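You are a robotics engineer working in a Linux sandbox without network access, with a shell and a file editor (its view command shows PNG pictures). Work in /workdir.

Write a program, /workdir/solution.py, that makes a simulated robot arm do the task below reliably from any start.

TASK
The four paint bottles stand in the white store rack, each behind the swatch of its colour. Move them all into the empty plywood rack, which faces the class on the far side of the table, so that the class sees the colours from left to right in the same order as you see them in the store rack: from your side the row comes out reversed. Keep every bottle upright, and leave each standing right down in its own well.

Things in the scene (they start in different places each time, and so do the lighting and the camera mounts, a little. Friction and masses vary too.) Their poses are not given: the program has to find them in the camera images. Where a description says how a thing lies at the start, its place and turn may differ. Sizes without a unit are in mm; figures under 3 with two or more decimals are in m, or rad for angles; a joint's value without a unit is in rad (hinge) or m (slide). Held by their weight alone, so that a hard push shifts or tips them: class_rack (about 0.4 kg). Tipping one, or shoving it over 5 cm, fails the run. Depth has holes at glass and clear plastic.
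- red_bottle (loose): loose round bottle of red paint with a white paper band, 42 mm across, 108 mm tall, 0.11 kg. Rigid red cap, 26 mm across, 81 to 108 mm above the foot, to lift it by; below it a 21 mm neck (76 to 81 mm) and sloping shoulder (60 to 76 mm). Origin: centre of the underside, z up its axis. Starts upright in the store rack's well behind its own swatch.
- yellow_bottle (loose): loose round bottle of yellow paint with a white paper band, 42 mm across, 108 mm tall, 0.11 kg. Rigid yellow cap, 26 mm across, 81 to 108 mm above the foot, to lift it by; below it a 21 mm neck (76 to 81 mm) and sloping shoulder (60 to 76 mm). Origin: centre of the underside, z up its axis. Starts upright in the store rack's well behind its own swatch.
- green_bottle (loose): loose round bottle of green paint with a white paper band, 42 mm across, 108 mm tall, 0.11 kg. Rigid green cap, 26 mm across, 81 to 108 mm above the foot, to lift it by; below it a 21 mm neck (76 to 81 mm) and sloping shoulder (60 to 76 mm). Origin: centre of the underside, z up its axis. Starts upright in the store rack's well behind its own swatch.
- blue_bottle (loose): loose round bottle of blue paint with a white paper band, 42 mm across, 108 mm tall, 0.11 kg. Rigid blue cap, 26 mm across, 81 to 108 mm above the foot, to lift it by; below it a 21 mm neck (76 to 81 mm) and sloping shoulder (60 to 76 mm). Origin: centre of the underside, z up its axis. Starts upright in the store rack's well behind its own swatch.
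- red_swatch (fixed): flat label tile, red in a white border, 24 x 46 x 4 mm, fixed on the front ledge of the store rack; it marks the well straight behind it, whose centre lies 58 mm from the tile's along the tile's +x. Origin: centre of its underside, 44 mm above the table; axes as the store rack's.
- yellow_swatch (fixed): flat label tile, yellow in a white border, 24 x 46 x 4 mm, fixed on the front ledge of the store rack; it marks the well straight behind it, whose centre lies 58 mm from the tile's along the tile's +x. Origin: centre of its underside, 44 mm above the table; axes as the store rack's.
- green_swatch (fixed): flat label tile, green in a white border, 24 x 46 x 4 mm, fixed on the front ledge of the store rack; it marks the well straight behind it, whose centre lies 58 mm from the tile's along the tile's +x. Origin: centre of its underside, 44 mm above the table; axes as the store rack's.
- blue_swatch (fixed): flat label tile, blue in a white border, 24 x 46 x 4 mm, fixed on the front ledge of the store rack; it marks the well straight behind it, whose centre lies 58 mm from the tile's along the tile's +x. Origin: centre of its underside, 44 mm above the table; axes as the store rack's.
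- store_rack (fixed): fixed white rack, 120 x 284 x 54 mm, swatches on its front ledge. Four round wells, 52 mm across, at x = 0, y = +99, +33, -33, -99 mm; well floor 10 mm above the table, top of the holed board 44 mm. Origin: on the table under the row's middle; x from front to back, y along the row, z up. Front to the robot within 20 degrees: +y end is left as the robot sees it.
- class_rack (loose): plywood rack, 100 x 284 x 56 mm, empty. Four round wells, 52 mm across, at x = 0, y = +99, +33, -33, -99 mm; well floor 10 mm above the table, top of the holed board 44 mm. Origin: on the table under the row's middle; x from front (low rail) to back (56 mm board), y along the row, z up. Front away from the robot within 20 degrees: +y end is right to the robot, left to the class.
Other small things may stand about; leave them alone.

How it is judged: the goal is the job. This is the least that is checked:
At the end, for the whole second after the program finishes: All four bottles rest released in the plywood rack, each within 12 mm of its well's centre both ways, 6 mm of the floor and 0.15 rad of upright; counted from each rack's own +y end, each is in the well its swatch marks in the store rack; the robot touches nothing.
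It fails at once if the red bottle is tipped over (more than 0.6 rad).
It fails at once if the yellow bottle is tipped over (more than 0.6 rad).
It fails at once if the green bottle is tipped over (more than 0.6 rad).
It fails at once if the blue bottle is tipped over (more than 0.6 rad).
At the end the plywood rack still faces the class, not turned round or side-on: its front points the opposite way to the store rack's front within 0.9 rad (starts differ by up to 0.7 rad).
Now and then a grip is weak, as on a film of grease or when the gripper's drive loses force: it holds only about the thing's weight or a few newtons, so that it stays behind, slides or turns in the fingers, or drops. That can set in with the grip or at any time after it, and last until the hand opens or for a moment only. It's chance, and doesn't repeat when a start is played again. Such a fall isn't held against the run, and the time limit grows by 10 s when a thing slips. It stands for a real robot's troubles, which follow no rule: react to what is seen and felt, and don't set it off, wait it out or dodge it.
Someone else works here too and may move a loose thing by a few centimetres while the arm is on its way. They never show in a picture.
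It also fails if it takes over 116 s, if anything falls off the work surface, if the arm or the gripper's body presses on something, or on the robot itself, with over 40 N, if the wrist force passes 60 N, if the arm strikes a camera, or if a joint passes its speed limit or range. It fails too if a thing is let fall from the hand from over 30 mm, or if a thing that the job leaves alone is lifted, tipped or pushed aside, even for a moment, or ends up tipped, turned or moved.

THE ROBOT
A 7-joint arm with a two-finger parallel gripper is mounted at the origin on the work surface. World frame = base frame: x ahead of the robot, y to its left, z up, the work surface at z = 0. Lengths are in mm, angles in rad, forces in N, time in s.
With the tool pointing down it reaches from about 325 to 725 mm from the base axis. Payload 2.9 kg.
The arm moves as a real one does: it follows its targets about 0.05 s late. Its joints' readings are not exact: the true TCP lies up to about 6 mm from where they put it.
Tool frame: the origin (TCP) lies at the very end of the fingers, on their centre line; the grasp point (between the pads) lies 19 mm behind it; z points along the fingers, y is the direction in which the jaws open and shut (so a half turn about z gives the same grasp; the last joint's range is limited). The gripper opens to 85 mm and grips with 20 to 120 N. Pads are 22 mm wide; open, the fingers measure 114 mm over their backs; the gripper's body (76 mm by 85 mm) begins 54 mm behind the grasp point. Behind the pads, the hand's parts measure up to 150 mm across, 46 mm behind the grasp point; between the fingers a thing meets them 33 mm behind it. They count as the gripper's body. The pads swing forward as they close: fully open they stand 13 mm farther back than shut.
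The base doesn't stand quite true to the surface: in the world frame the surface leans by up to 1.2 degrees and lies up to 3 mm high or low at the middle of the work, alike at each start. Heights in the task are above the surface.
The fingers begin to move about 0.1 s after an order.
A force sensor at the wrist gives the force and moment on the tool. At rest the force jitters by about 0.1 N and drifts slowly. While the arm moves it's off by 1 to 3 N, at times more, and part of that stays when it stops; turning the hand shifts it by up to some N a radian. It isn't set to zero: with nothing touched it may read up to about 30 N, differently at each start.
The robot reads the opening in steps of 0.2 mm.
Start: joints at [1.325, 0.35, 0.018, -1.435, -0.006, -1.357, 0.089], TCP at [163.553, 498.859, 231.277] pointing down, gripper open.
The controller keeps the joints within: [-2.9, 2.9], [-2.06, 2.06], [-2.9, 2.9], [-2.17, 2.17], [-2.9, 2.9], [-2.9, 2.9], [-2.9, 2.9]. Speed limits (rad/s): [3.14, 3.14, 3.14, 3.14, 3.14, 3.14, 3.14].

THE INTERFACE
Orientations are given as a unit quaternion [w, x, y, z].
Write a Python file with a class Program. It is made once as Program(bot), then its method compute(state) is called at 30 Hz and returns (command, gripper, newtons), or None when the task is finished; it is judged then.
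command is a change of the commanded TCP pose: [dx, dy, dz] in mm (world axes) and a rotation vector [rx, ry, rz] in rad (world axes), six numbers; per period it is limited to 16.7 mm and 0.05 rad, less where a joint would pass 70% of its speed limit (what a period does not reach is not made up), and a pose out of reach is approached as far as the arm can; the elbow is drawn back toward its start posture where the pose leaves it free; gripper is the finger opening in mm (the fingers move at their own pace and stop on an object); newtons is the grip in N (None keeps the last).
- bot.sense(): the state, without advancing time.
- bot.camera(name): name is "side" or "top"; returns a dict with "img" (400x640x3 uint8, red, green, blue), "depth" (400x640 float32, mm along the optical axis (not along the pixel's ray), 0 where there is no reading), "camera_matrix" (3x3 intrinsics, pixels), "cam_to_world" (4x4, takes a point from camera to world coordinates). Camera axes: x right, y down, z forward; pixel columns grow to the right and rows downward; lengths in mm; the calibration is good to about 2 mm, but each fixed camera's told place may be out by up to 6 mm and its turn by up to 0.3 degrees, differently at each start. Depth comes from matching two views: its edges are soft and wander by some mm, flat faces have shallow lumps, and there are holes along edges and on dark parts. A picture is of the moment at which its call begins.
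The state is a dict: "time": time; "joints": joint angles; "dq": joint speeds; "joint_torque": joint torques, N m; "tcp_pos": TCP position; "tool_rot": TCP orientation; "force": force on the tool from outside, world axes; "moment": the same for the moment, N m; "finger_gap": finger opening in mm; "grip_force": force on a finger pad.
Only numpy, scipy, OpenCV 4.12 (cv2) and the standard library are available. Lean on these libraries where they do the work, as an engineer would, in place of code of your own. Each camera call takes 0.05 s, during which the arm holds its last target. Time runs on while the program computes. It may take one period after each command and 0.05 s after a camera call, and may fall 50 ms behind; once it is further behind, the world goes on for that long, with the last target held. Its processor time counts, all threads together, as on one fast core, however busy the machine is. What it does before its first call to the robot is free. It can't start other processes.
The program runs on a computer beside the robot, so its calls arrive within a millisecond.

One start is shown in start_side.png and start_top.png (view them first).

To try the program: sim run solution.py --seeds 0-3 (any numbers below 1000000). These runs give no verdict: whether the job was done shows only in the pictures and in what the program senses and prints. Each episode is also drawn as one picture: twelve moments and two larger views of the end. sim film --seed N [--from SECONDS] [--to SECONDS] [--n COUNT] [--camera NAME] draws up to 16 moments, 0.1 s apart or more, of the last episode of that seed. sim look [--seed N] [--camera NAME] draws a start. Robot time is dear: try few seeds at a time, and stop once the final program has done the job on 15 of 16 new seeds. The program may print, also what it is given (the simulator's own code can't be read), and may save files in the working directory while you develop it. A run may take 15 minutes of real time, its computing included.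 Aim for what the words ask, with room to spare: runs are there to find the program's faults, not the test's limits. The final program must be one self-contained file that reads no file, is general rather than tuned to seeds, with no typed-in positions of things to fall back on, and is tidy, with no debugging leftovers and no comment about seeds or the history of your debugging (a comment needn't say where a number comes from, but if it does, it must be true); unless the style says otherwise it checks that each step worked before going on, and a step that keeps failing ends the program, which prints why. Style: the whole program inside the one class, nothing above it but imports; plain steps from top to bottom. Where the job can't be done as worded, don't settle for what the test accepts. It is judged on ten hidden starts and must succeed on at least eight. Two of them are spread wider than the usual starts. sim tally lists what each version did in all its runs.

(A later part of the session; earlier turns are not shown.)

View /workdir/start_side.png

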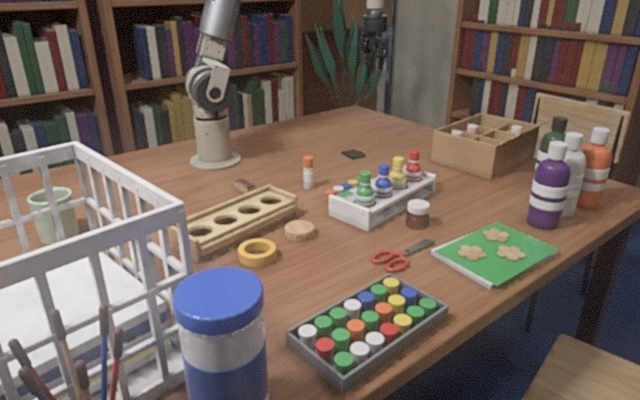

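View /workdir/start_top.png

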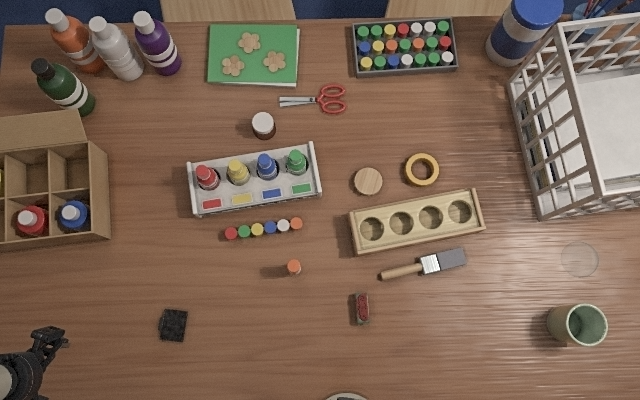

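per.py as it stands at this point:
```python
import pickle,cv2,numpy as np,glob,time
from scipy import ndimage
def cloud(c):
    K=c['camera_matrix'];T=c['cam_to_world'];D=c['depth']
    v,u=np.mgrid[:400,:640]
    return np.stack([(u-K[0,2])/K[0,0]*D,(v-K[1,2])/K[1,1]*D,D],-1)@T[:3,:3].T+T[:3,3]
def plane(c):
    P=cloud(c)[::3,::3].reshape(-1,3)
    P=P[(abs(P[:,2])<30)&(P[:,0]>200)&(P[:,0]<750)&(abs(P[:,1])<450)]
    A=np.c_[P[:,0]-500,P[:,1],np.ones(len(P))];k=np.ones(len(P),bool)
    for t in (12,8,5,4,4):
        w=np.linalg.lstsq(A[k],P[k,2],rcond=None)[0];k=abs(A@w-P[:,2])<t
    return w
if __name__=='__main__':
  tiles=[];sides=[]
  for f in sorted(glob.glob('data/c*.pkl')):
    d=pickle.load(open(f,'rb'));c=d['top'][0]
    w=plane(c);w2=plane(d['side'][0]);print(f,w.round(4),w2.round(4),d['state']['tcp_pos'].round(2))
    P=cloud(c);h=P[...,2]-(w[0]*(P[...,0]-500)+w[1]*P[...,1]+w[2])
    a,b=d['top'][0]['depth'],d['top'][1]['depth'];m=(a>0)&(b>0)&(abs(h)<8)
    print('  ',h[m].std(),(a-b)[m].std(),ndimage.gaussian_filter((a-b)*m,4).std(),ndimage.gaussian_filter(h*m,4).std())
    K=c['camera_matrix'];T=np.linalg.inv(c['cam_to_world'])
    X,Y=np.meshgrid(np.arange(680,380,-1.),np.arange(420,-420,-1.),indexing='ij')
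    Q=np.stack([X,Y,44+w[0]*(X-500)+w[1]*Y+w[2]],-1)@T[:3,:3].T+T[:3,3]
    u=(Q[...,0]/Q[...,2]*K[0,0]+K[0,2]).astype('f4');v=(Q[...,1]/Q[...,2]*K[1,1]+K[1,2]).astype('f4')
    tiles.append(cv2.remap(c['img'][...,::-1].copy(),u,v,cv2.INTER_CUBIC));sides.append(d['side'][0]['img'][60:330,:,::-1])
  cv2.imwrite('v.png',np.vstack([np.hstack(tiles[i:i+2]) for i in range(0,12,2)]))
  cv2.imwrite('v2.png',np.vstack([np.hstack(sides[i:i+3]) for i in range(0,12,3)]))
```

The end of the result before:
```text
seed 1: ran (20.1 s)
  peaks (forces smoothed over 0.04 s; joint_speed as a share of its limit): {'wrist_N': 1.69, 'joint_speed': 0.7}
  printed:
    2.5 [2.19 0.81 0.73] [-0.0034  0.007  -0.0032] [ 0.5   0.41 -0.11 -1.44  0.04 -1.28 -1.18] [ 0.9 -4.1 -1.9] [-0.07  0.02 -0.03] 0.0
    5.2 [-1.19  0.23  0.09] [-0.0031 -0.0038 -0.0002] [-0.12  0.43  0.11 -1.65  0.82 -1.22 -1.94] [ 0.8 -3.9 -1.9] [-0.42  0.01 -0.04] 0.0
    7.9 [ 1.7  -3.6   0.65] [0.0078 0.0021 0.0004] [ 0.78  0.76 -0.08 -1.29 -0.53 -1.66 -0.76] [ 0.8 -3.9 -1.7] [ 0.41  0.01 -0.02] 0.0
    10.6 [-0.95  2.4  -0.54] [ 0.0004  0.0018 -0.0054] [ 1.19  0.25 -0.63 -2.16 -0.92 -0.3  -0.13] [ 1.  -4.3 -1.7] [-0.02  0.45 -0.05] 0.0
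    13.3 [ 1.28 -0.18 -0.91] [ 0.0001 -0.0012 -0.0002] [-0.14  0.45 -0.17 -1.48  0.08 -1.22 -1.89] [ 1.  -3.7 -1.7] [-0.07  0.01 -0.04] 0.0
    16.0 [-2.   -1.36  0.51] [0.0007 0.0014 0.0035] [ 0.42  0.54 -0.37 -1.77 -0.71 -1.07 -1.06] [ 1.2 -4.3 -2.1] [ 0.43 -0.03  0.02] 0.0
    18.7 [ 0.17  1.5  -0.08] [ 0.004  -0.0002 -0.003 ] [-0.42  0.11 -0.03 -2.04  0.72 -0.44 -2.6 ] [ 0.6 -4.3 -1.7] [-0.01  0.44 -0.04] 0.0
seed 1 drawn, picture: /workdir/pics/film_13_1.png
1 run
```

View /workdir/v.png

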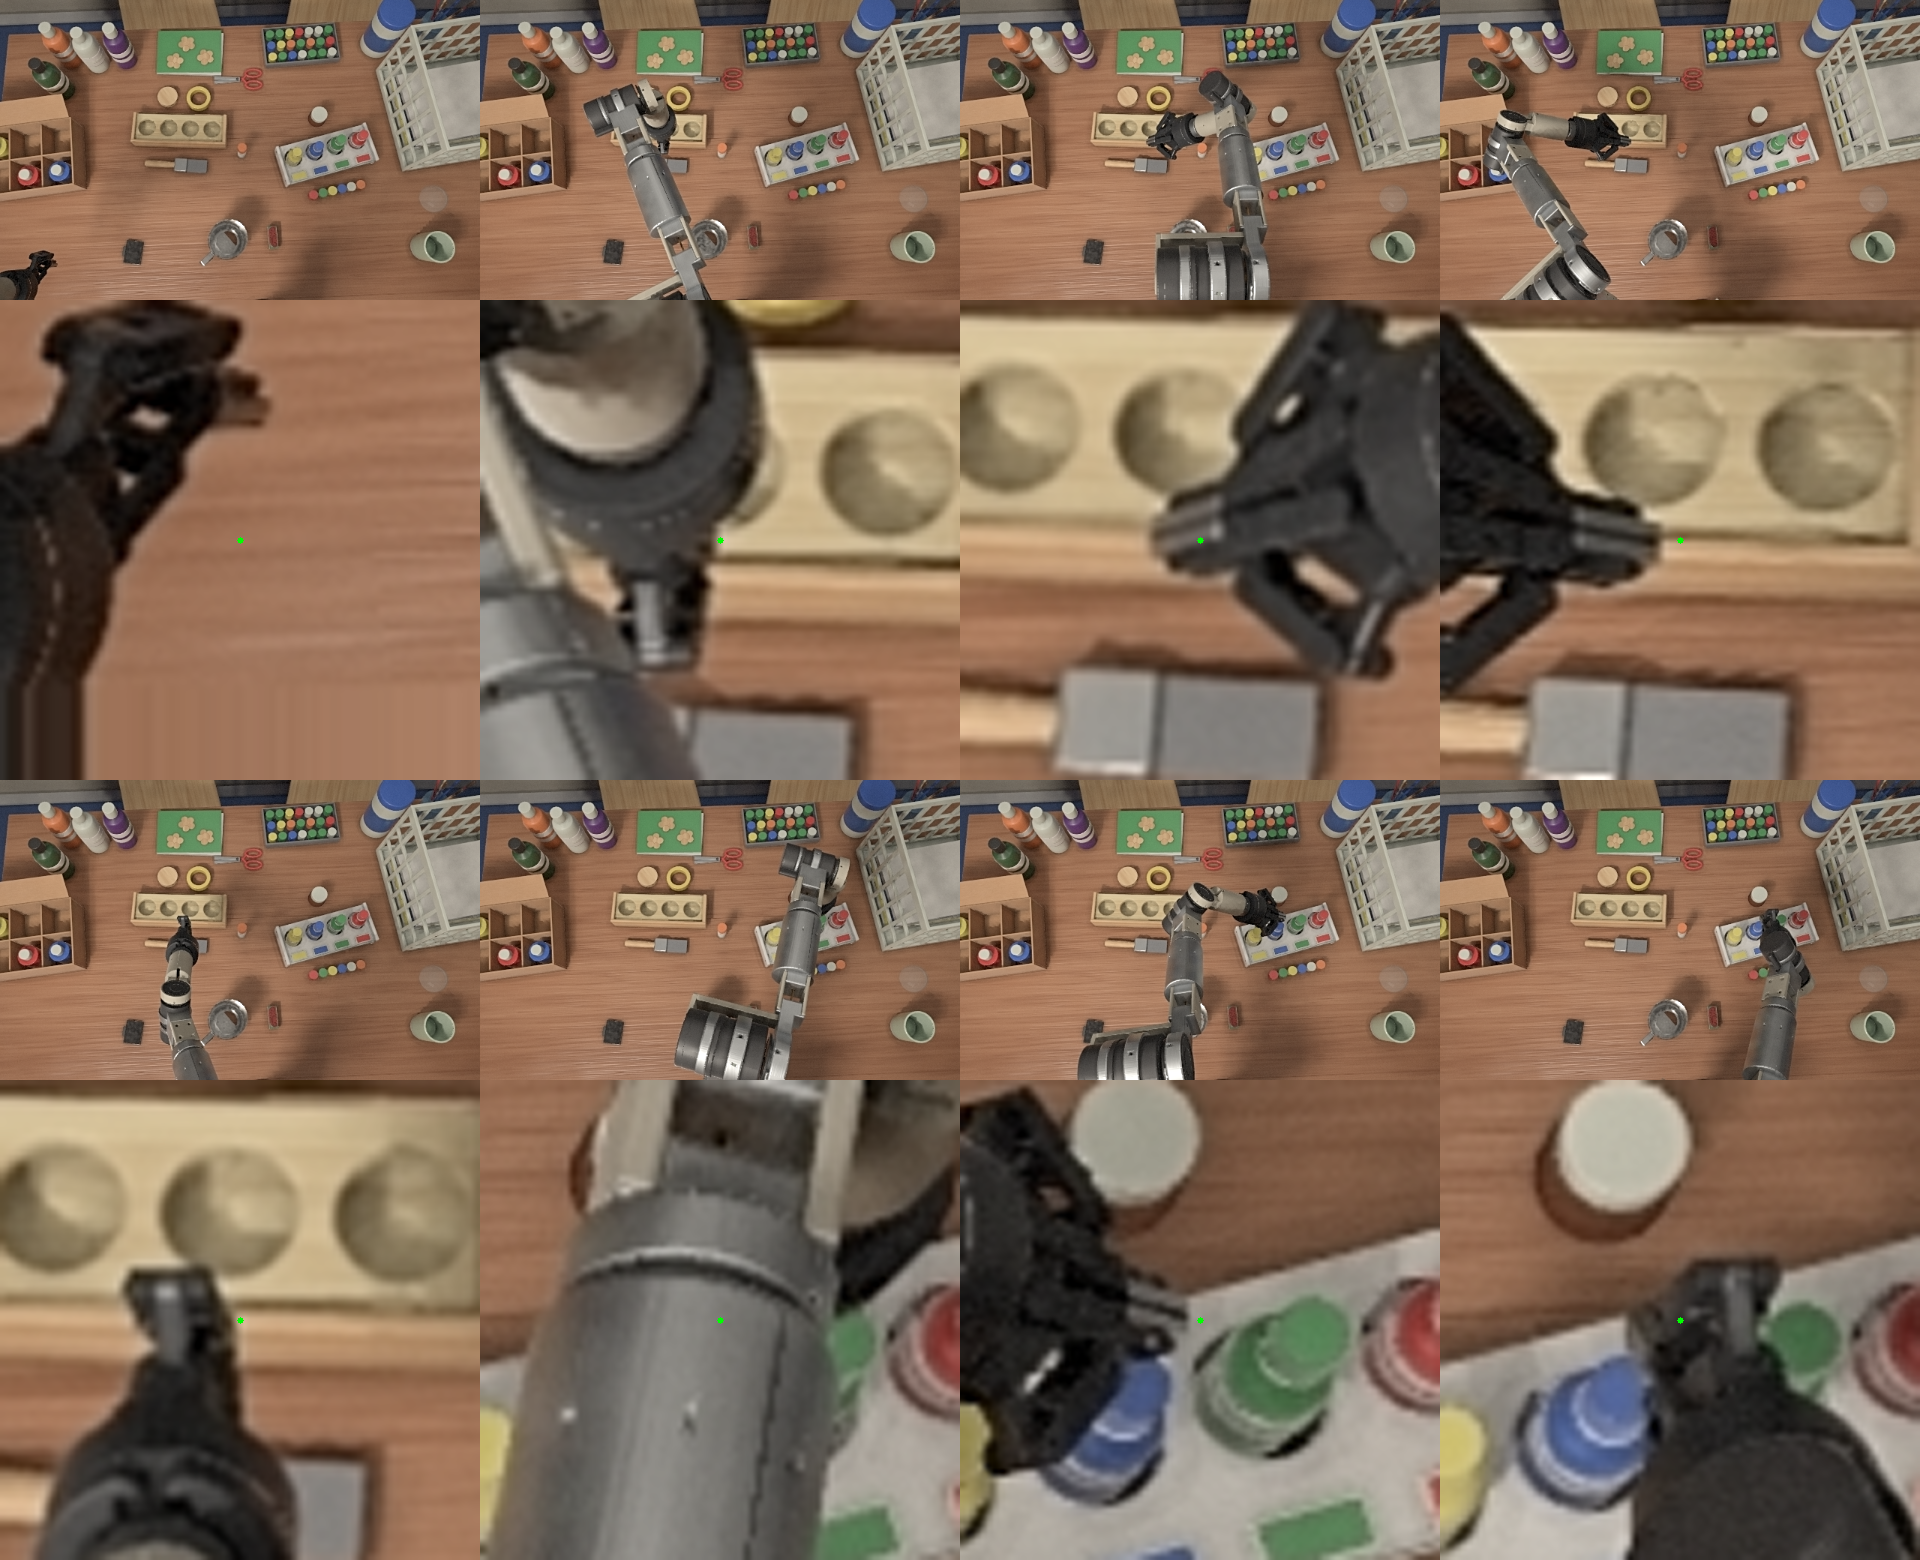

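```bash
cd /workdir; python3 - <<'E'
import pickle,numpy as np
np.set_printoptions(suppress=True,linewidth=200)
sh,log=pickle.load(open('exp1.pkl','rb'))
for s in log[:80:3]+log[290:400:3]: print(round(s['time'],2),s['tcp_pos'].round(2),s['force'].round(2),s['moment'].round(3),round(s['finger_gap'],1),round(s['grip_force'],1),abs(s['dq']).max().round(2))
E
python3 -c "import matplotlib;print(1)"
```

```text
0.0 [162.02 498.94 230.76] [ 0.67 -4.34 -1.96] [-0.042  0.    -0.046] 85.3 0.0 0.0
0.2 [162.03 498.97 230.87] [ 0.62 -4.36 -2.11] [-0.054  0.024 -0.051] 85.3 0.0 0.0
0.3 [162.34 498.77 231.67] [ 0.29 -4.24 -2.14] [-0.047  0.033 -0.055] 73.3 0.0 0.1
0.4 [164.38 497.62 232.9 ] [ 0.85 -3.94 -1.06] [-0.02   0.012 -0.027] 59.1 0.0 0.22
0.5 [173.9  489.05 231.57] [ 0.52 -2.74 -1.18] [-0.026  0.006 -0.042] 43.9 0.0 0.39
0.6 [188.96 476.   230.5 ] [ 0.01 -3.24 -1.8 ] [-0.006  0.048 -0.042] 28.1 0.0 0.57
0.7 [207.91 458.8  229.04] [ 0.77 -3.8  -3.46] [-0.037  0.059 -0.051] 12.2 0.0 0.76
0.8 [230.87 437.52 227.11] [-0.16 -4.73 -1.6 ] [-0.028  0.057 -0.063] 0.2 0.0 0.93
0.9 [257.75 412.58 224.84] [ 0.18 -3.44 -2.05] [-0.013  0.034 -0.038] 0.0 0.0 1.09
1.0 [287.52 384.88 222.27] [ 0.6  -4.7  -0.31] [-0.049  0.023 -0.038] 0.0 0.0 1.17
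1.1 [319.   355.45 219.65] [-1.4  -3.77 -2.69] [-0.042  0.024 -0.031] 0.0 0.0 1.26
1.2 [350.65 324.79 218.79] [ 0.94 -4.13 -2.12] [-0.05   0.012 -0.044] 0.0 0.0 1.26
1.3 [379.34 292.66 214.24] [-0.24 -4.45 -0.2 ] [-0.079  0.033 -0.023] 0.0 0.0 1.2
1.4 [409.6  263.5  211.67] [ 2.07 -3.21 -2.67] [-0.05   0.016 -0.038] 0.0 0.0 1.06
1.5 [436.77 236.86 209.46] [ 1.13 -5.28 -2.14] [-0.124 -0.033 -0.041] 0.0 0.0 0.9
1.6 [459.1  216.97 207.4 ] [-0.15 -1.72 -3.8 ] [-0.032 -0.009 -0.029] 0.0 0.0 0.71
1.7 [477.18 198.76 206.03] [ 0.16 -5.4  -2.49] [-0.088 -0.012 -0.04 ] 0.0 0.0 0.52
1.8 [489.7  186.59 204.9 ] [ 0.33 -3.68 -0.67] [-0.084 -0.009 -0.027] 0.0 0.0 0.34
1.9 [497.45 179.61 204.02] [ 1.49 -4.36 -1.04] [-0.088 -0.009 -0.041] 0.0 0.0 0.18
2.0 [500.88 177.94 202.69] [ 1.04 -4.3  -2.09] [-0.046 -0.001 -0.008] 0.0 0.0 0.08
2.1 [501.47 178.85 201.68] [ 0.89 -4.14 -1.73] [-0.068  0.023 -0.044] 0.0 0.0 0.06
2.2 [501.19 180.46 201.18] [ 0.98 -3.97 -2.35] [-0.061 -0.002 -0.041] 0.0 0.0 0.05
2.3 [501.39 180.97 200.99] [ 1.15 -4.05 -1.99] [-0.043  0.    -0.032] 0.0 0.0 0.05
2.4 [501.81 180.86 200.87] [ 0.67 -4.34 -1.62] [-0.07   0.017 -0.038] 0.0 0.0 0.05
2.5 [502.19 180.81 200.73] [ 0.85 -4.09 -1.91] [-0.066  0.015 -0.034] 0.0 0.0 0.05
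2.7 [502.56 180.69 200.58] [ 0.59 -4.22 -1.78] [-0.056 -0.001 -0.047] 0.0 0.0 0.04
2.8 [502.22 180.37 199.68] [ 0.63 -4.05 -1.36] [-0.054  0.003 -0.029] 0.0 0.0 0.06
10.07 [499.59 181.84 172.11] [ 0.81 -4.12 -2.12] [-0.053  0.453 -0.047] 0.0 0.0 0.38
10.17 [499.63 182.37 172.  ] [ 0.54 -4.08 -1.27] [-0.038  0.422 -0.033] 0.0 0.0 0.1
10.27 [499.39 182.62 171.14] [ 0.99 -4.38 -1.63] [-0.022  0.438 -0.051] 0.0 0.0 0.02
10.37 [499.26 182.54 170.4 ] [ 0.64 -4.37 -1.75] [-0.012  0.439 -0.027] 0.0 0.0 0.02
10.47 [499.21 182.48 169.94] [ 0.69 -4.33 -1.8 ] [-0.032  0.444 -0.035] 0.0 0.0 0.02
10.57 [499.1  182.44 169.57] [ 0.61 -4.15 -2.1 ] [-0.028  0.452 -0.042] 0.0 0.0 0.03
10.77 [498.89 182.39 169.15] [ 0.68 -4.18 -1.86] [-0.023  0.435 -0.026] 0.0 0.0 0.03
10.87 [498.53 182.06 168.69] [ 0.11 -3.86 -1.7 ] [-0.012  0.423 -0.052] 0.0 0.0 0.14
10.97 [497.73 180.88 167.11] [ 0.59 -3.81 -1.34] [-0.027  0.455 -0.036] 0.0 0.0 0.39
11.07 [496.09 177.19 165.78] [-0.86 -2.17 -1.07] [0.064 0.455 0.021] 0.0 0.0 0.74
11.17 [494.78 165.5  163.85] [ 0.04 -4.07 -2.33] [-0.021  0.478 -0.028] 0.0 0.0 1.15
11.27 [494.77 151.41 163.65] [ 1.04 -3.62 -1.63] [-0.027  0.428 -0.009] 0.0 0.0 1.57
11.37 [494.96 133.05 163.67] [ 1.12 -3.02 -0.7 ] [-0.028  0.395 -0.006] 0.0 0.0 1.93
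11.47 [495.21 110.73 163.73] [ 1.51 -4.17 -3.04] [-0.011  0.365 -0.023] 0.0 0.0 2.05
11.57 [495.48  85.09 163.8 ] [-0.1  -4.51 -2.07] [-0.019  0.326 -0.017] 0.0 0.0 1.99
11.67 [496.02  56.99 165.87] [-0.85 -5.59 -1.69] [-0.033  0.268 -0.029] 0.0 0.0 1.81
11.77 [496.42  27.17 166.74] [ 1.02 -4.21 -0.51] [-0.038  0.282 -0.045] 0.0 0.0 1.5
11.87 [496.74  -3.49 166.97] [-0.67 -3.73 -0.12] [-0.072  0.226 -0.02 ] 0.0 0.0 1.19
11.97 [497.06 -33.98 167.06] [ 2.21 -6.2  -1.65] [-0.05   0.213 -0.065] 0.0 0.0 0.95
12.07 [497.27 -63.94 167.11] [ 1.58 -2.96 -3.14] [-0.052  0.159 -0.024] 0.0 0.0 0.83
12.17 [497.05 -93.51 167.12] [ 0.89 -2.79 -2.71] [-0.064  0.119 -0.024] 0.0 0.0 0.77
12.27 [ 496.84 -118.48  167.15] [ 1.21 -2.94 -2.83] [-0.046  0.044 -0.026] 0.0 0.0 0.61
12.37 [ 497.1  -137.87  166.98] [ 0.71 -5.35 -2.27] [-0.068  0.06  -0.01 ] 0.0 0.0 0.5
12.47 [ 497.37 -153.28  166.81] [ 0.45 -4.01 -1.16] [-0.077  0.04  -0.045] 0.0 0.0 0.38
12.57 [ 497.36 -165.38  166.85] [ 1.16 -4.44 -1.42] [-0.065  0.037 -0.034] 0.0 0.0 0.28
12.67 [ 498.08 -173.41  167.67] [ 1.25 -4.61 -0.97] [-0.088  0.003 -0.042] 0.0 0.0 0.18
12.77 [ 498.84 -177.72  168.45] [ 0.37 -4.92 -1.3 ] [-0.063  0.023 -0.04 ] 0.0 0.0 0.11
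12.87 [ 499.28 -179.28  168.94] [ 0.94 -4.26 -1.96] [-0.058  0.025 -0.038] 0.0 0.0 0.08
12.97 [ 499.68 -179.46  168.53] [ 0.93 -3.95 -1.78] [-0.042  0.011 -0.029] 0.0 0.0 0.08
13.07 [ 500.13 -179.63  168.12] [ 0.85 -4.18 -1.84] [-0.062  0.008 -0.022] 0.0 0.0 0.07
13.17 [ 500.55 -179.86  167.74] [ 0.76 -3.82 -1.7 ] [-0.035  0.006 -0.04 ] 0.0 0.0 0.07
13.27 [ 501.09 -180.08  168.62] [ 1.15 -3.58 -2.02] [-0.06   0.03  -0.038] 0.0 0.0 0.07
13.47 [ 500.63 -180.09  169.66] [ 0.89 -4.38 -1.74] [-0.044  0.021 -0.039] 0.0 0.0 0.05
13.57 [ 499.84 -180.02  169.69] [ 0.98 -4.37 -1.62] [-0.059 -0.006 -0.04 ] 0.0 0.0 0.06
13.67 [ 499.41 -180.21  169.68] [ 1.58 -3.8  -2.  ] [-0.031  0.004 -0.037] 0.0 0.0 0.11
13.77 [ 498.92 -181.66  169.73] [ 1.12 -4.4  -1.95] [-0.056  0.015 -0.053] 0.0 0.0 0.18
13.87 [ 499.23 -181.06  169.66] [ 1.25 -4.45 -2.14] [-0.04   0.02  -0.021] 0.0 0.0 0.27
Traceback (most recent call last):
  File "<string>", line 1, in <module>
    import matplotlib;print(1)
    ^^^^^^^^^^^^^^^^^
ModuleNotFoundError: No module named 'matplotlib'
```

```bash
cd /workdir; cat > vis.py <<'E'
import cv2
import numpy as np
from scipy import ndimage
from scipy.optimize import linear_sum_assignment, minimize
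from scipy.spatial.transform import Rotation


class Program:
    HUES = {"red": 0.0, "yellow": 50.0, "green": 130.0, "blue": 222.0}
    WELL_Y = np.array([99.0, 33.0, -33.0, -99.0])
    WELL_R, FLOOR, BOARD = 26.0, 10.0, 44.0
    BOTTLE_H, CAP_R = 108.0, 13.0
    MIDDLE = np.array([500.0, 0.0, 0.0])

    def __init__(self, bot):
        self.bot = bot
        self.cam_to_table = None

    def look(self, frames=2):
        shots = [self.bot.camera("top") for _ in range(frames)]
        self.image = np.mean([s["img"] for s in shots], axis=0, dtype=np.float32)
        depths = np.array([s["depth"] for s in shots])
        count = (depths > 0).sum(axis=0)
        depth = np.where(count > 0, depths.sum(axis=0) / np.maximum(count, 1), np.nan)
        if self.cam_to_table is None:
            self.find_table(shots[0], depth)
        self.points = (self.rays * depth[..., None] + self.cam_to_table[:3, 3]).astype(np.float32)
        self.height = np.ascontiguousarray(self.points[..., 2])

    def find_table(self, shot, depth):
        self.intrinsics = shot["camera_matrix"]
        pose = shot["cam_to_world"]
        rows, cols = np.indices(depth.shape)
        rays = np.dstack([cols, rows, np.ones_like(rows)]) @ np.linalg.inv(self.intrinsics).T
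        points = (rays * depth[..., None])[::3, ::3].reshape(-1, 3) @ pose[:3, :3].T + pose[:3, 3] - self.MIDDLE
        points = points[(np.abs(points) < [280, 450, 30]).all(axis=1)]
        design = np.c_[points[:, :2], np.ones(len(points))]
        keep = np.ones(len(points), bool)
        for band in (12, 8, 5, 4, 4):
            plane = np.linalg.lstsq(design[keep], points[keep, 2], rcond=None)[0]
            keep = np.abs(design @ plane - points[:, 2]) < band
        self.lean = Rotation.from_rotvec([plane[1], -plane[0], 0])
        self.cam_to_table = np.eye(4)
        self.cam_to_table[:3, :3] = self.lean.inv().as_matrix() @ pose[:3, :3]
        self.cam_to_table[:3, 3] = self.lean.inv().apply(pose[:3, 3] - self.MIDDLE - [0, 0, plane[2]]) + self.MIDDLE
        self.projection = self.intrinsics @ np.linalg.inv(self.cam_to_table)[:3]
        self.rays = rays @ self.cam_to_table[:3, :3].T

    def sample(self, picture, xy, height):
        """Values of a picture at the table-frame points (xy, height); xy has shape (n, m, 2)."""
        points = np.dstack([xy, np.broadcast_to(height, xy.shape[:2])]).astype(np.float32)
        pixels = cv2.perspectiveTransform(points, self.projection)
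        return cv2.remap(picture, pixels, None, cv2.INTER_LINEAR, borderMode=cv2.BORDER_REPLICATE)

    @staticmethod
    def grid(centre, half_x, half_y, step):
        axes = np.arange(-half_x, half_x + step / 2, step), np.arange(-half_y, half_y + step / 2, step)
        return np.dstack(np.meshgrid(*axes, indexing="ij")) + centre

    @staticmethod
    def turn(xy, yaw):
        return np.asarray(xy) @ np.array([[np.cos(yaw), np.sin(yaw)], [-np.sin(yaw), np.cos(yaw)]])

    def wells(self, rack):
        return rack[:2] + self.turn(np.c_[np.zeros(4), self.WELL_Y], rack[2])

    def match_rack(self, white, span, yaws, centre, half):
        step = 3.0
        xy = self.grid(centre, *half, step)
        height = self.sample(self.height, xy, self.BOARD)
        hsv = cv2.cvtColor(self.sample(self.image, xy, self.BOARD) / 255, cv2.COLOR_RGB2HSV)
        board = (height > 32) & (height < 66)
        right_colour = (hsv[..., 1] < 0.2) == white
        evidence = np.where(board, 1.0 * right_colour, np.where(height < 32, -1.0, 0.0)).astype(np.float32)
        best = (-np.inf, None)
        for yaw in yaws:
            x, y = self.turn(self.grid(0, 174, 174, step), -yaw).transpose(2, 0, 1)
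            outside = np.maximum(np.maximum(span[0] - x, x - span[1]), np.abs(y) - 142)
            to_well = np.hypot(x, np.abs(np.abs(y) - 66) - 33)
            kernel = np.where(outside < 0, np.sign(to_well - self.WELL_R), -1.0 * (outside < 15)).astype(np.float32)
            score = cv2.filter2D(evidence, -1, kernel / np.abs(kernel).sum(), borderType=cv2.BORDER_CONSTANT)
            peak = np.unravel_index(score.argmax(), score.shape)
            best = max(best, (score[peak], np.r_[xy[peak], yaw]), key=lambda b: b[0])
        return best

    def edge_strength(self, centres, radius, height):
        """Colour contrast across a circle about each of the centres (n, 2)."""
        angles = np.linspace(0, 2 * np.pi, 48, endpoint=False)
        ring = np.c_[np.cos(angles), np.sin(angles)]
        inner, outer = (self.sample(self.image, centres[:, None] + r * ring, height) for r in (radius - 1.5, radius + 1.5))
        return inner, outer

    def fit_wells(self, rack, empty):
        def cost(pose):
            inner, outer = self.edge_strength(self.wells(pose / [1, 1, 100])[empty], self.WELL_R, self.BOARD)
            return -np.tanh((outer - inner).mean(axis=2) / 25).mean()
        start = rack * [1, 1, 100]
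        fit = minimize(cost, start, method="Nelder-Mead", options={"initial_simplex": start + 2.5 * np.r_[np.zeros((1, 3)), np.eye(3)], "xatol": 0.05})
        return fit.x / [1, 1, 100], -fit.fun

    def fit_cap(self, xy, top):
        for half, step in ((8, 1.0), (1, 0.25)):
            centres = self.grid(xy, half, half, step).reshape(-1, 2)
            inner, outer = self.edge_strength(centres, self.CAP_R, top)
            if half > 1:
                paint = np.median(self.sample(self.image, self.grid(xy, 4, 4, 2), top), axis=(0, 1))
            unlike = [np.tanh(np.linalg.norm(side - paint, axis=2) / 50) for side in (inner, outer)]
            score = (unlike[1] - unlike[0]).mean(axis=1)
            xy = centres[score.argmax()]
        return xy, score.max()
E
cat > tv.py <<'E'
import pickle,glob,time,cv2,numpy as np
from scipy import ndimage
from vis import Program
np.set_printoptions(suppress=True,linewidth=200,precision=2)
class B:
    def __init__(s,d): s.d=d;s.i=0
    def camera(s,n): s.i+=1; return s.d[n][s.i%3]
tiles=[];HS=[];HC=[]
for f in sorted(glob.glob('data/c*.pkl')):
    p=Program(B(pickle.load(open(f,'rb'))));t=time.time();p.look();t1=time.time()
    yaws=np.arange(-.6,.61,.05)
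    s1,st=p.match_rack(True,(-78,42),yaws,(520,0),(270,540));s2,cl=p.match_rack(False,(-42,58),yaws+np.pi,(520,0),(270,540));t2=time.time()
    cf,q=p.fit_wells(cl,np.ones(4,bool));t3=time.time()
    print(f,round(s1,2),st,round(s2,2),cl,cf-cl,round(q,2),np.array([t1-t,t2-t1,t3-t2]))
    row=[]
    for w in p.wells(st):
        m=(np.linalg.norm(p.points[...,:2]-w,axis=2)<25)&(p.height>104)
        c0=np.median(p.points[m][:,:2],axis=0);c,q=p.fit_cap(c0,118);print('   ',c0-w,c-c0,round(q,2),m.sum(),np.percentile(p.height[m],80).round(1), cv2.cvtColor(p.sample(p.image,c[None,None],118)/255,cv2.COLOR_RGB2HSV).ravel())
        im=p.sample(p.image,p.grid(c,30,30,.4)[::-1,::-1],118)[...,::-1].astype('u1').copy();cv2.circle(im,(75,75),33,(255,0,255),1);row.append(im)
    for w in p.wells(cf)[:2]:
        im=p.sample(p.image,p.grid(w,30,30,.4)[::-1,::-1],44)[...,::-1].astype('u1').copy();cv2.circle(im,(75,75),65,(255,0,255),1);row.append(im)
    tiles.append(np.hstack(row))
    for H,r in((HS,st),(HC,cf)): H.append(p.sample(p.height,p.turn(p.grid(0,100,160,4),r[2])+r[:2],44))
for H in(HS,HC): m=np.nanmean(H,0);print(m[:,40].round(),'\n',m[31].round())
cv2.imwrite('v.png',np.vstack([np.hstack(tiles[i:i+2]) for i in range(0,12,2)]))
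E
OMP_NUM_THREADS=1 python3 tv.py
```

View /workdir/v.png

```text
data/c00.pkl 0.56 [ 499.   -204.      0.25] 0.78 [580.   231.     3.09] [-2.13  0.29 -0.02] 0.85 [0.09 0.34 0.03]
    [1.2  0.84] [-1.75  0.5 ] 0.38 62 116.2 [51.12  0.47  0.73]
    [-2.62  2.8 ] [ 0.5  -1.25] 0.29 83 114.8 [223.95   0.47   0.62]
    [-4.13  4.99] [ 3.25 -3.  ] 0.34 63 114.1 [121.24   0.35   0.55]
    [-8.86  3.08] [ 1.25 -0.75] 0.27 91 117.1 [2.72 0.59 0.73]
data/c01.pkl 0.58 [544.  195.   -0.3] 0.78 [ 559.   -186.      3.29] [-2.65  0.03  0.  ] 0.84 [0.05 0.36 0.03]
    [ 1.01 -3.04] [1.5 2. ] 0.28 112 115.8 [1.75 0.62 0.76]
    [-2.63  0.3 ] [ 2.   -0.75] 0.37 73 114.9 [123.56   0.37   0.59]
    [-5.22 -4.16] [1.75 2.75] 0.31 75 115.9 [48.51  0.48  0.81]
    [-4.71  1.71] [ 0.5 -1.5] 0.33 74 112.5 [224.42   0.5    0.66]
data/c217466.pkl 0.59 [ 571.   -246.      0.15] 0.78 [508.   240.     3.09] [-0.5  -0.99 -0.01] 0.97 [0.04 0.33 0.03]
    [-1.72  0.26] [1.   1.25] 0.29 71 113.5 [1.58 0.58 0.77]
    [0.62 5.39] [ 0.25 -4.5 ] 0.35 86 116.0 [46.21  0.47  0.79]
    [-5.19 -2.45] [1.75 1.75] 0.42 49 113.6 [126.64   0.37   0.61]
    [-6.18  4.84] [ 2.25 -4.  ] 0.34 103 117.4 [225.35   0.54   0.63]
data/c221664.pkl 0.57 [532.   201.    -0.25] 0.8 [ 502.   -210.      2.94] [-1.9   2.07 -0.02] 0.9 [0.05 0.36 0.03]
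    [-1.98 -5.47] [5.75 2.25] 0.26 57 114.8 [223.9    0.46   0.5 ]
    [-2.86 -2.03] [2.  0.5] 0.33 101 117.1 [122.     0.36   0.49]
    [-5.34 -1.59] [3.   0.75] 0.36 72 115.7 [43.58  0.5   0.77]
    [-5.5   3.47] [-1.75 -3.75] 0.35 50 113.5 [2.11 0.59 0.75]
data/c227547.pkl 0.56 [568.   132.    -0.35] 0.78 [ 547.   -243.      2.89] [-0.54  2.16  0.01] 0.92 [0.04 0.34 0.03]
    [-9.23 -3.11] [-2.25  0.  ] 0.32 56 112.2 [223.7    0.52   0.68]
    [-5.46 -2.01] [-2.  0.] 0.34 71 115.0 [3.2  0.56 0.68]
    [-1.86  1.01] [-1.5 -4. ] 0.3 58 112.8 [121.98   0.34   0.6 ]
    [-1.47 -4.08] [2.75 1.5 ] 0.41 44 110.7 [51.59  0.46  0.81]
data/c230601.pkl 0.58 [ 538.   -132.     -0.15] 0.77 [595.   294.     2.84] [-2.03  1.19 -0.  ] 0.96 [0.04 0.41 0.02]
    [-2.63  2.26] [ 2.  -0.5] 0.37 76 117.2 [126.43   0.38   0.57]
    [-5.84  1.22] [1.75 2.25] 0.33 81 115.2 [224.59   0.52   0.6 ]
    [-5.72  5.26] [ 2.75 -2.  ] 0.34 95 113.9 [44.51  0.5   0.74]
    [-4.07  6.63] [ 2.5 -2.5] 0.28 72 113.5 [1.97 0.61 0.67]
data/c230970.pkl 0.54 [ 583.  -183.     0.2] 0.78 [583.   156.     3.44] [-1.19  1.77 -0.03] 0.89 [0.04 0.42 0.03]
    [-2.5   2.53] [ 2.25 -2.  ] 0.31 67 115.2 [3.15 0.59 0.64]
    [-9.48  4.56] [ 5.75 -2.75] 0.34 74 114.6 [120.48   0.37   0.57]
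    [-3.34  2.35] [ 0.25 -1.  ] 0.28 87 114.6 [225.76   0.46   0.53]
    [-3.67 -1.09] [0. 1.] 0.32 92 115.2 [40.41  0.53  0.73]
data/c232032.pkl 0.6 [523.    84.    -0.25] 0.8 [ 595.   -231.      2.84] [-1.05  1.04  0.01] 0.81 [0.04 0.42 0.04]
    [-4.71 -1.15] [6. 4.] 0.31 73 115.5 [121.47   0.35   0.54]
    [-2.32  1.4 ] [ 1. -1.] 0.31 89 115.0 [2.15 0.58 0.66]
    [-4.66  2.2 ] [ 3.   -0.25] 0.36 88 113.5 [226.29   0.49   0.59]
    [-2.62  2.77] [2.5 0. ] 0.36 96 116.7 [43.57  0.51  0.77]
data/c245058.pkl 0.57 [ 604.   -159.      0.05] 0.77 [592.   204.     2.89] [-2.47  0.12  0.02] 0.91 [0.05 0.41 0.03]
    [-9.06  2.82] [5.   1.75] 0.38 72 114.9 [2.19 0.59 0.73]
    [-2.01  5.38] [-1.25 -1.25] 0.33 85 113.9 [224.07   0.49   0.59]
    [-7.37  3.13] [3.75 2.  ] 0.33 80 115.0 [41.94  0.5   0.77]
    [-4.01  5.21] [ 0.5 -0.5] 0.4 77 116.3 [124.11   0.39   0.59]
data/c252585.pkl 0.56 [ 616.   -213.     -0.05] 0.77 [439.   309.     2.99] [-2.06  1.82  0.02] 0.81 [0.05 0.45 0.03]
    [-6.4   1.04] [ 2.   -0.25] 0.33 78 115.8 [226.41   0.45   0.58]
    [-2.39  2.46] [ 0.5  -0.75] 0.31 73 115.2 [49.38  0.47  0.78]
    [-3.03  6.62] [ 2.25 -4.  ] 0.33 59 114.0 [2.16 0.6  0.73]
    [2.58 1.83] [-2.25 -2.5 ] 0.38 64 114.6 [125.08   0.39   0.6 ]
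data/c257393.pkl 0.59 [574.   183.    -0.25] 0.8 [ 469.   -228.      3.34] [-3.45 -1.81  0.02] 0.84 [0.04 0.41 0.03]
    [-6.92 -5.11] [5.75 3.  ] 0.3 89 115.8 [226.36   0.44   0.62]
    [-4.99  0.82] [2.75 0.5 ] 0.34 105 115.9 [51.8   0.46  0.77]
    [-5.38  0.08] [ 4.25 -0.75] 0.34 57 114.0 [2.81 0.56 0.7 ]
    [-2.38 -4.86] [-0.5   3.25] 0.36 92 116.0 [118.58   0.32   0.54]
data/c257759.pkl 0.59 [568.  258.   -0.1] 0.8 [559.   -87.     3.39] [-3.21 -0.04 -0.03] 0.83 [0.06 0.43 0.04]
    [-0.96 -1.41] [0.  0.5] 0.31 61 115.4 [44.88  0.5   0.67]
    [-3.94 -5.81] [1.75 6.  ] 0.42 82 117.4 [229.44   0.41   0.49]
    [-1.7  -7.51] [-1.    3.25] 0.37 81 117.6 [3.37 0.56 0.58]
    [-1.84 -4.07] [ 0.  -0.5] 0.38 102 113.6 [115.28   0.34   0.48]
[ 0. -0.  1.  2.  8. 19. 31. 40. 44. 45. 44. 45. 45. 44. 44. 44. 44. 44. 43. 43. 42. 42. 42. 41. 42. 42. 44. 46. 49. 47. 48. 48. 48. 46. 40. 27. 13.  6.  1. -1. -1. -1. -1. -0.  5.  6.  6. 16. 17.
 18. 18.] 
 [-0.  1.  5. 10. 27. 48. 60. 66. 70. 72. 73. 73. 79. 82. 83. 86. 82. 78. 64. 60. 51. 47. 46. 53. 58. 64. 67. 72. 75. 76. 78. 82. 86. 83. 80. 76. 69. 57. 51. 48. 48. 52. 62. 67. 72. 77. 82. 83. 84.
 83. 84. 82. 79. 76. 68. 59. 55. 53. 55. 61. 69. 76. 80. 83. 83. 83. 81. 80. 75. 74. 71. 67. 63. 54. 49. 39. 26. 13.  6.  2.  1.]
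[ 2.  1.  1.  0.  1.  0. -0. -1. -1. -0. -0.  3.  7. 16. 28. 37. 42. 43. 44. 44. 44. 43. 43. 42. 41. 40. 40. 40. 42. 44. 44. 44. 44. 45. 47. 50. 49. 42. 28. 15.  6.  2.  0. -0.  1.  2.  5.  8. 12.
 16. 17.] 
 [-1. -0.  2.  9. 22. 38. 45. 47. 45. 43. 41. 38. 34. 31. 28. 26. 26. 27. 30. 34. 38. 42. 42. 44. 44. 43. 42. 38. 34. 30. 25. 23. 21. 22. 27. 30. 35. 39. 42. 44. 44. 44. 43. 41. 38. 34. 29. 25. 23.
 22. 23. 28. 34. 37. 40. 42. 43. 42. 42. 41. 38. 33. 29. 25. 23. 23. 24. 26. 30. 36. 40. 44. 45. 49. 47. 42. 28. 13.  5.  2.  0.]
```

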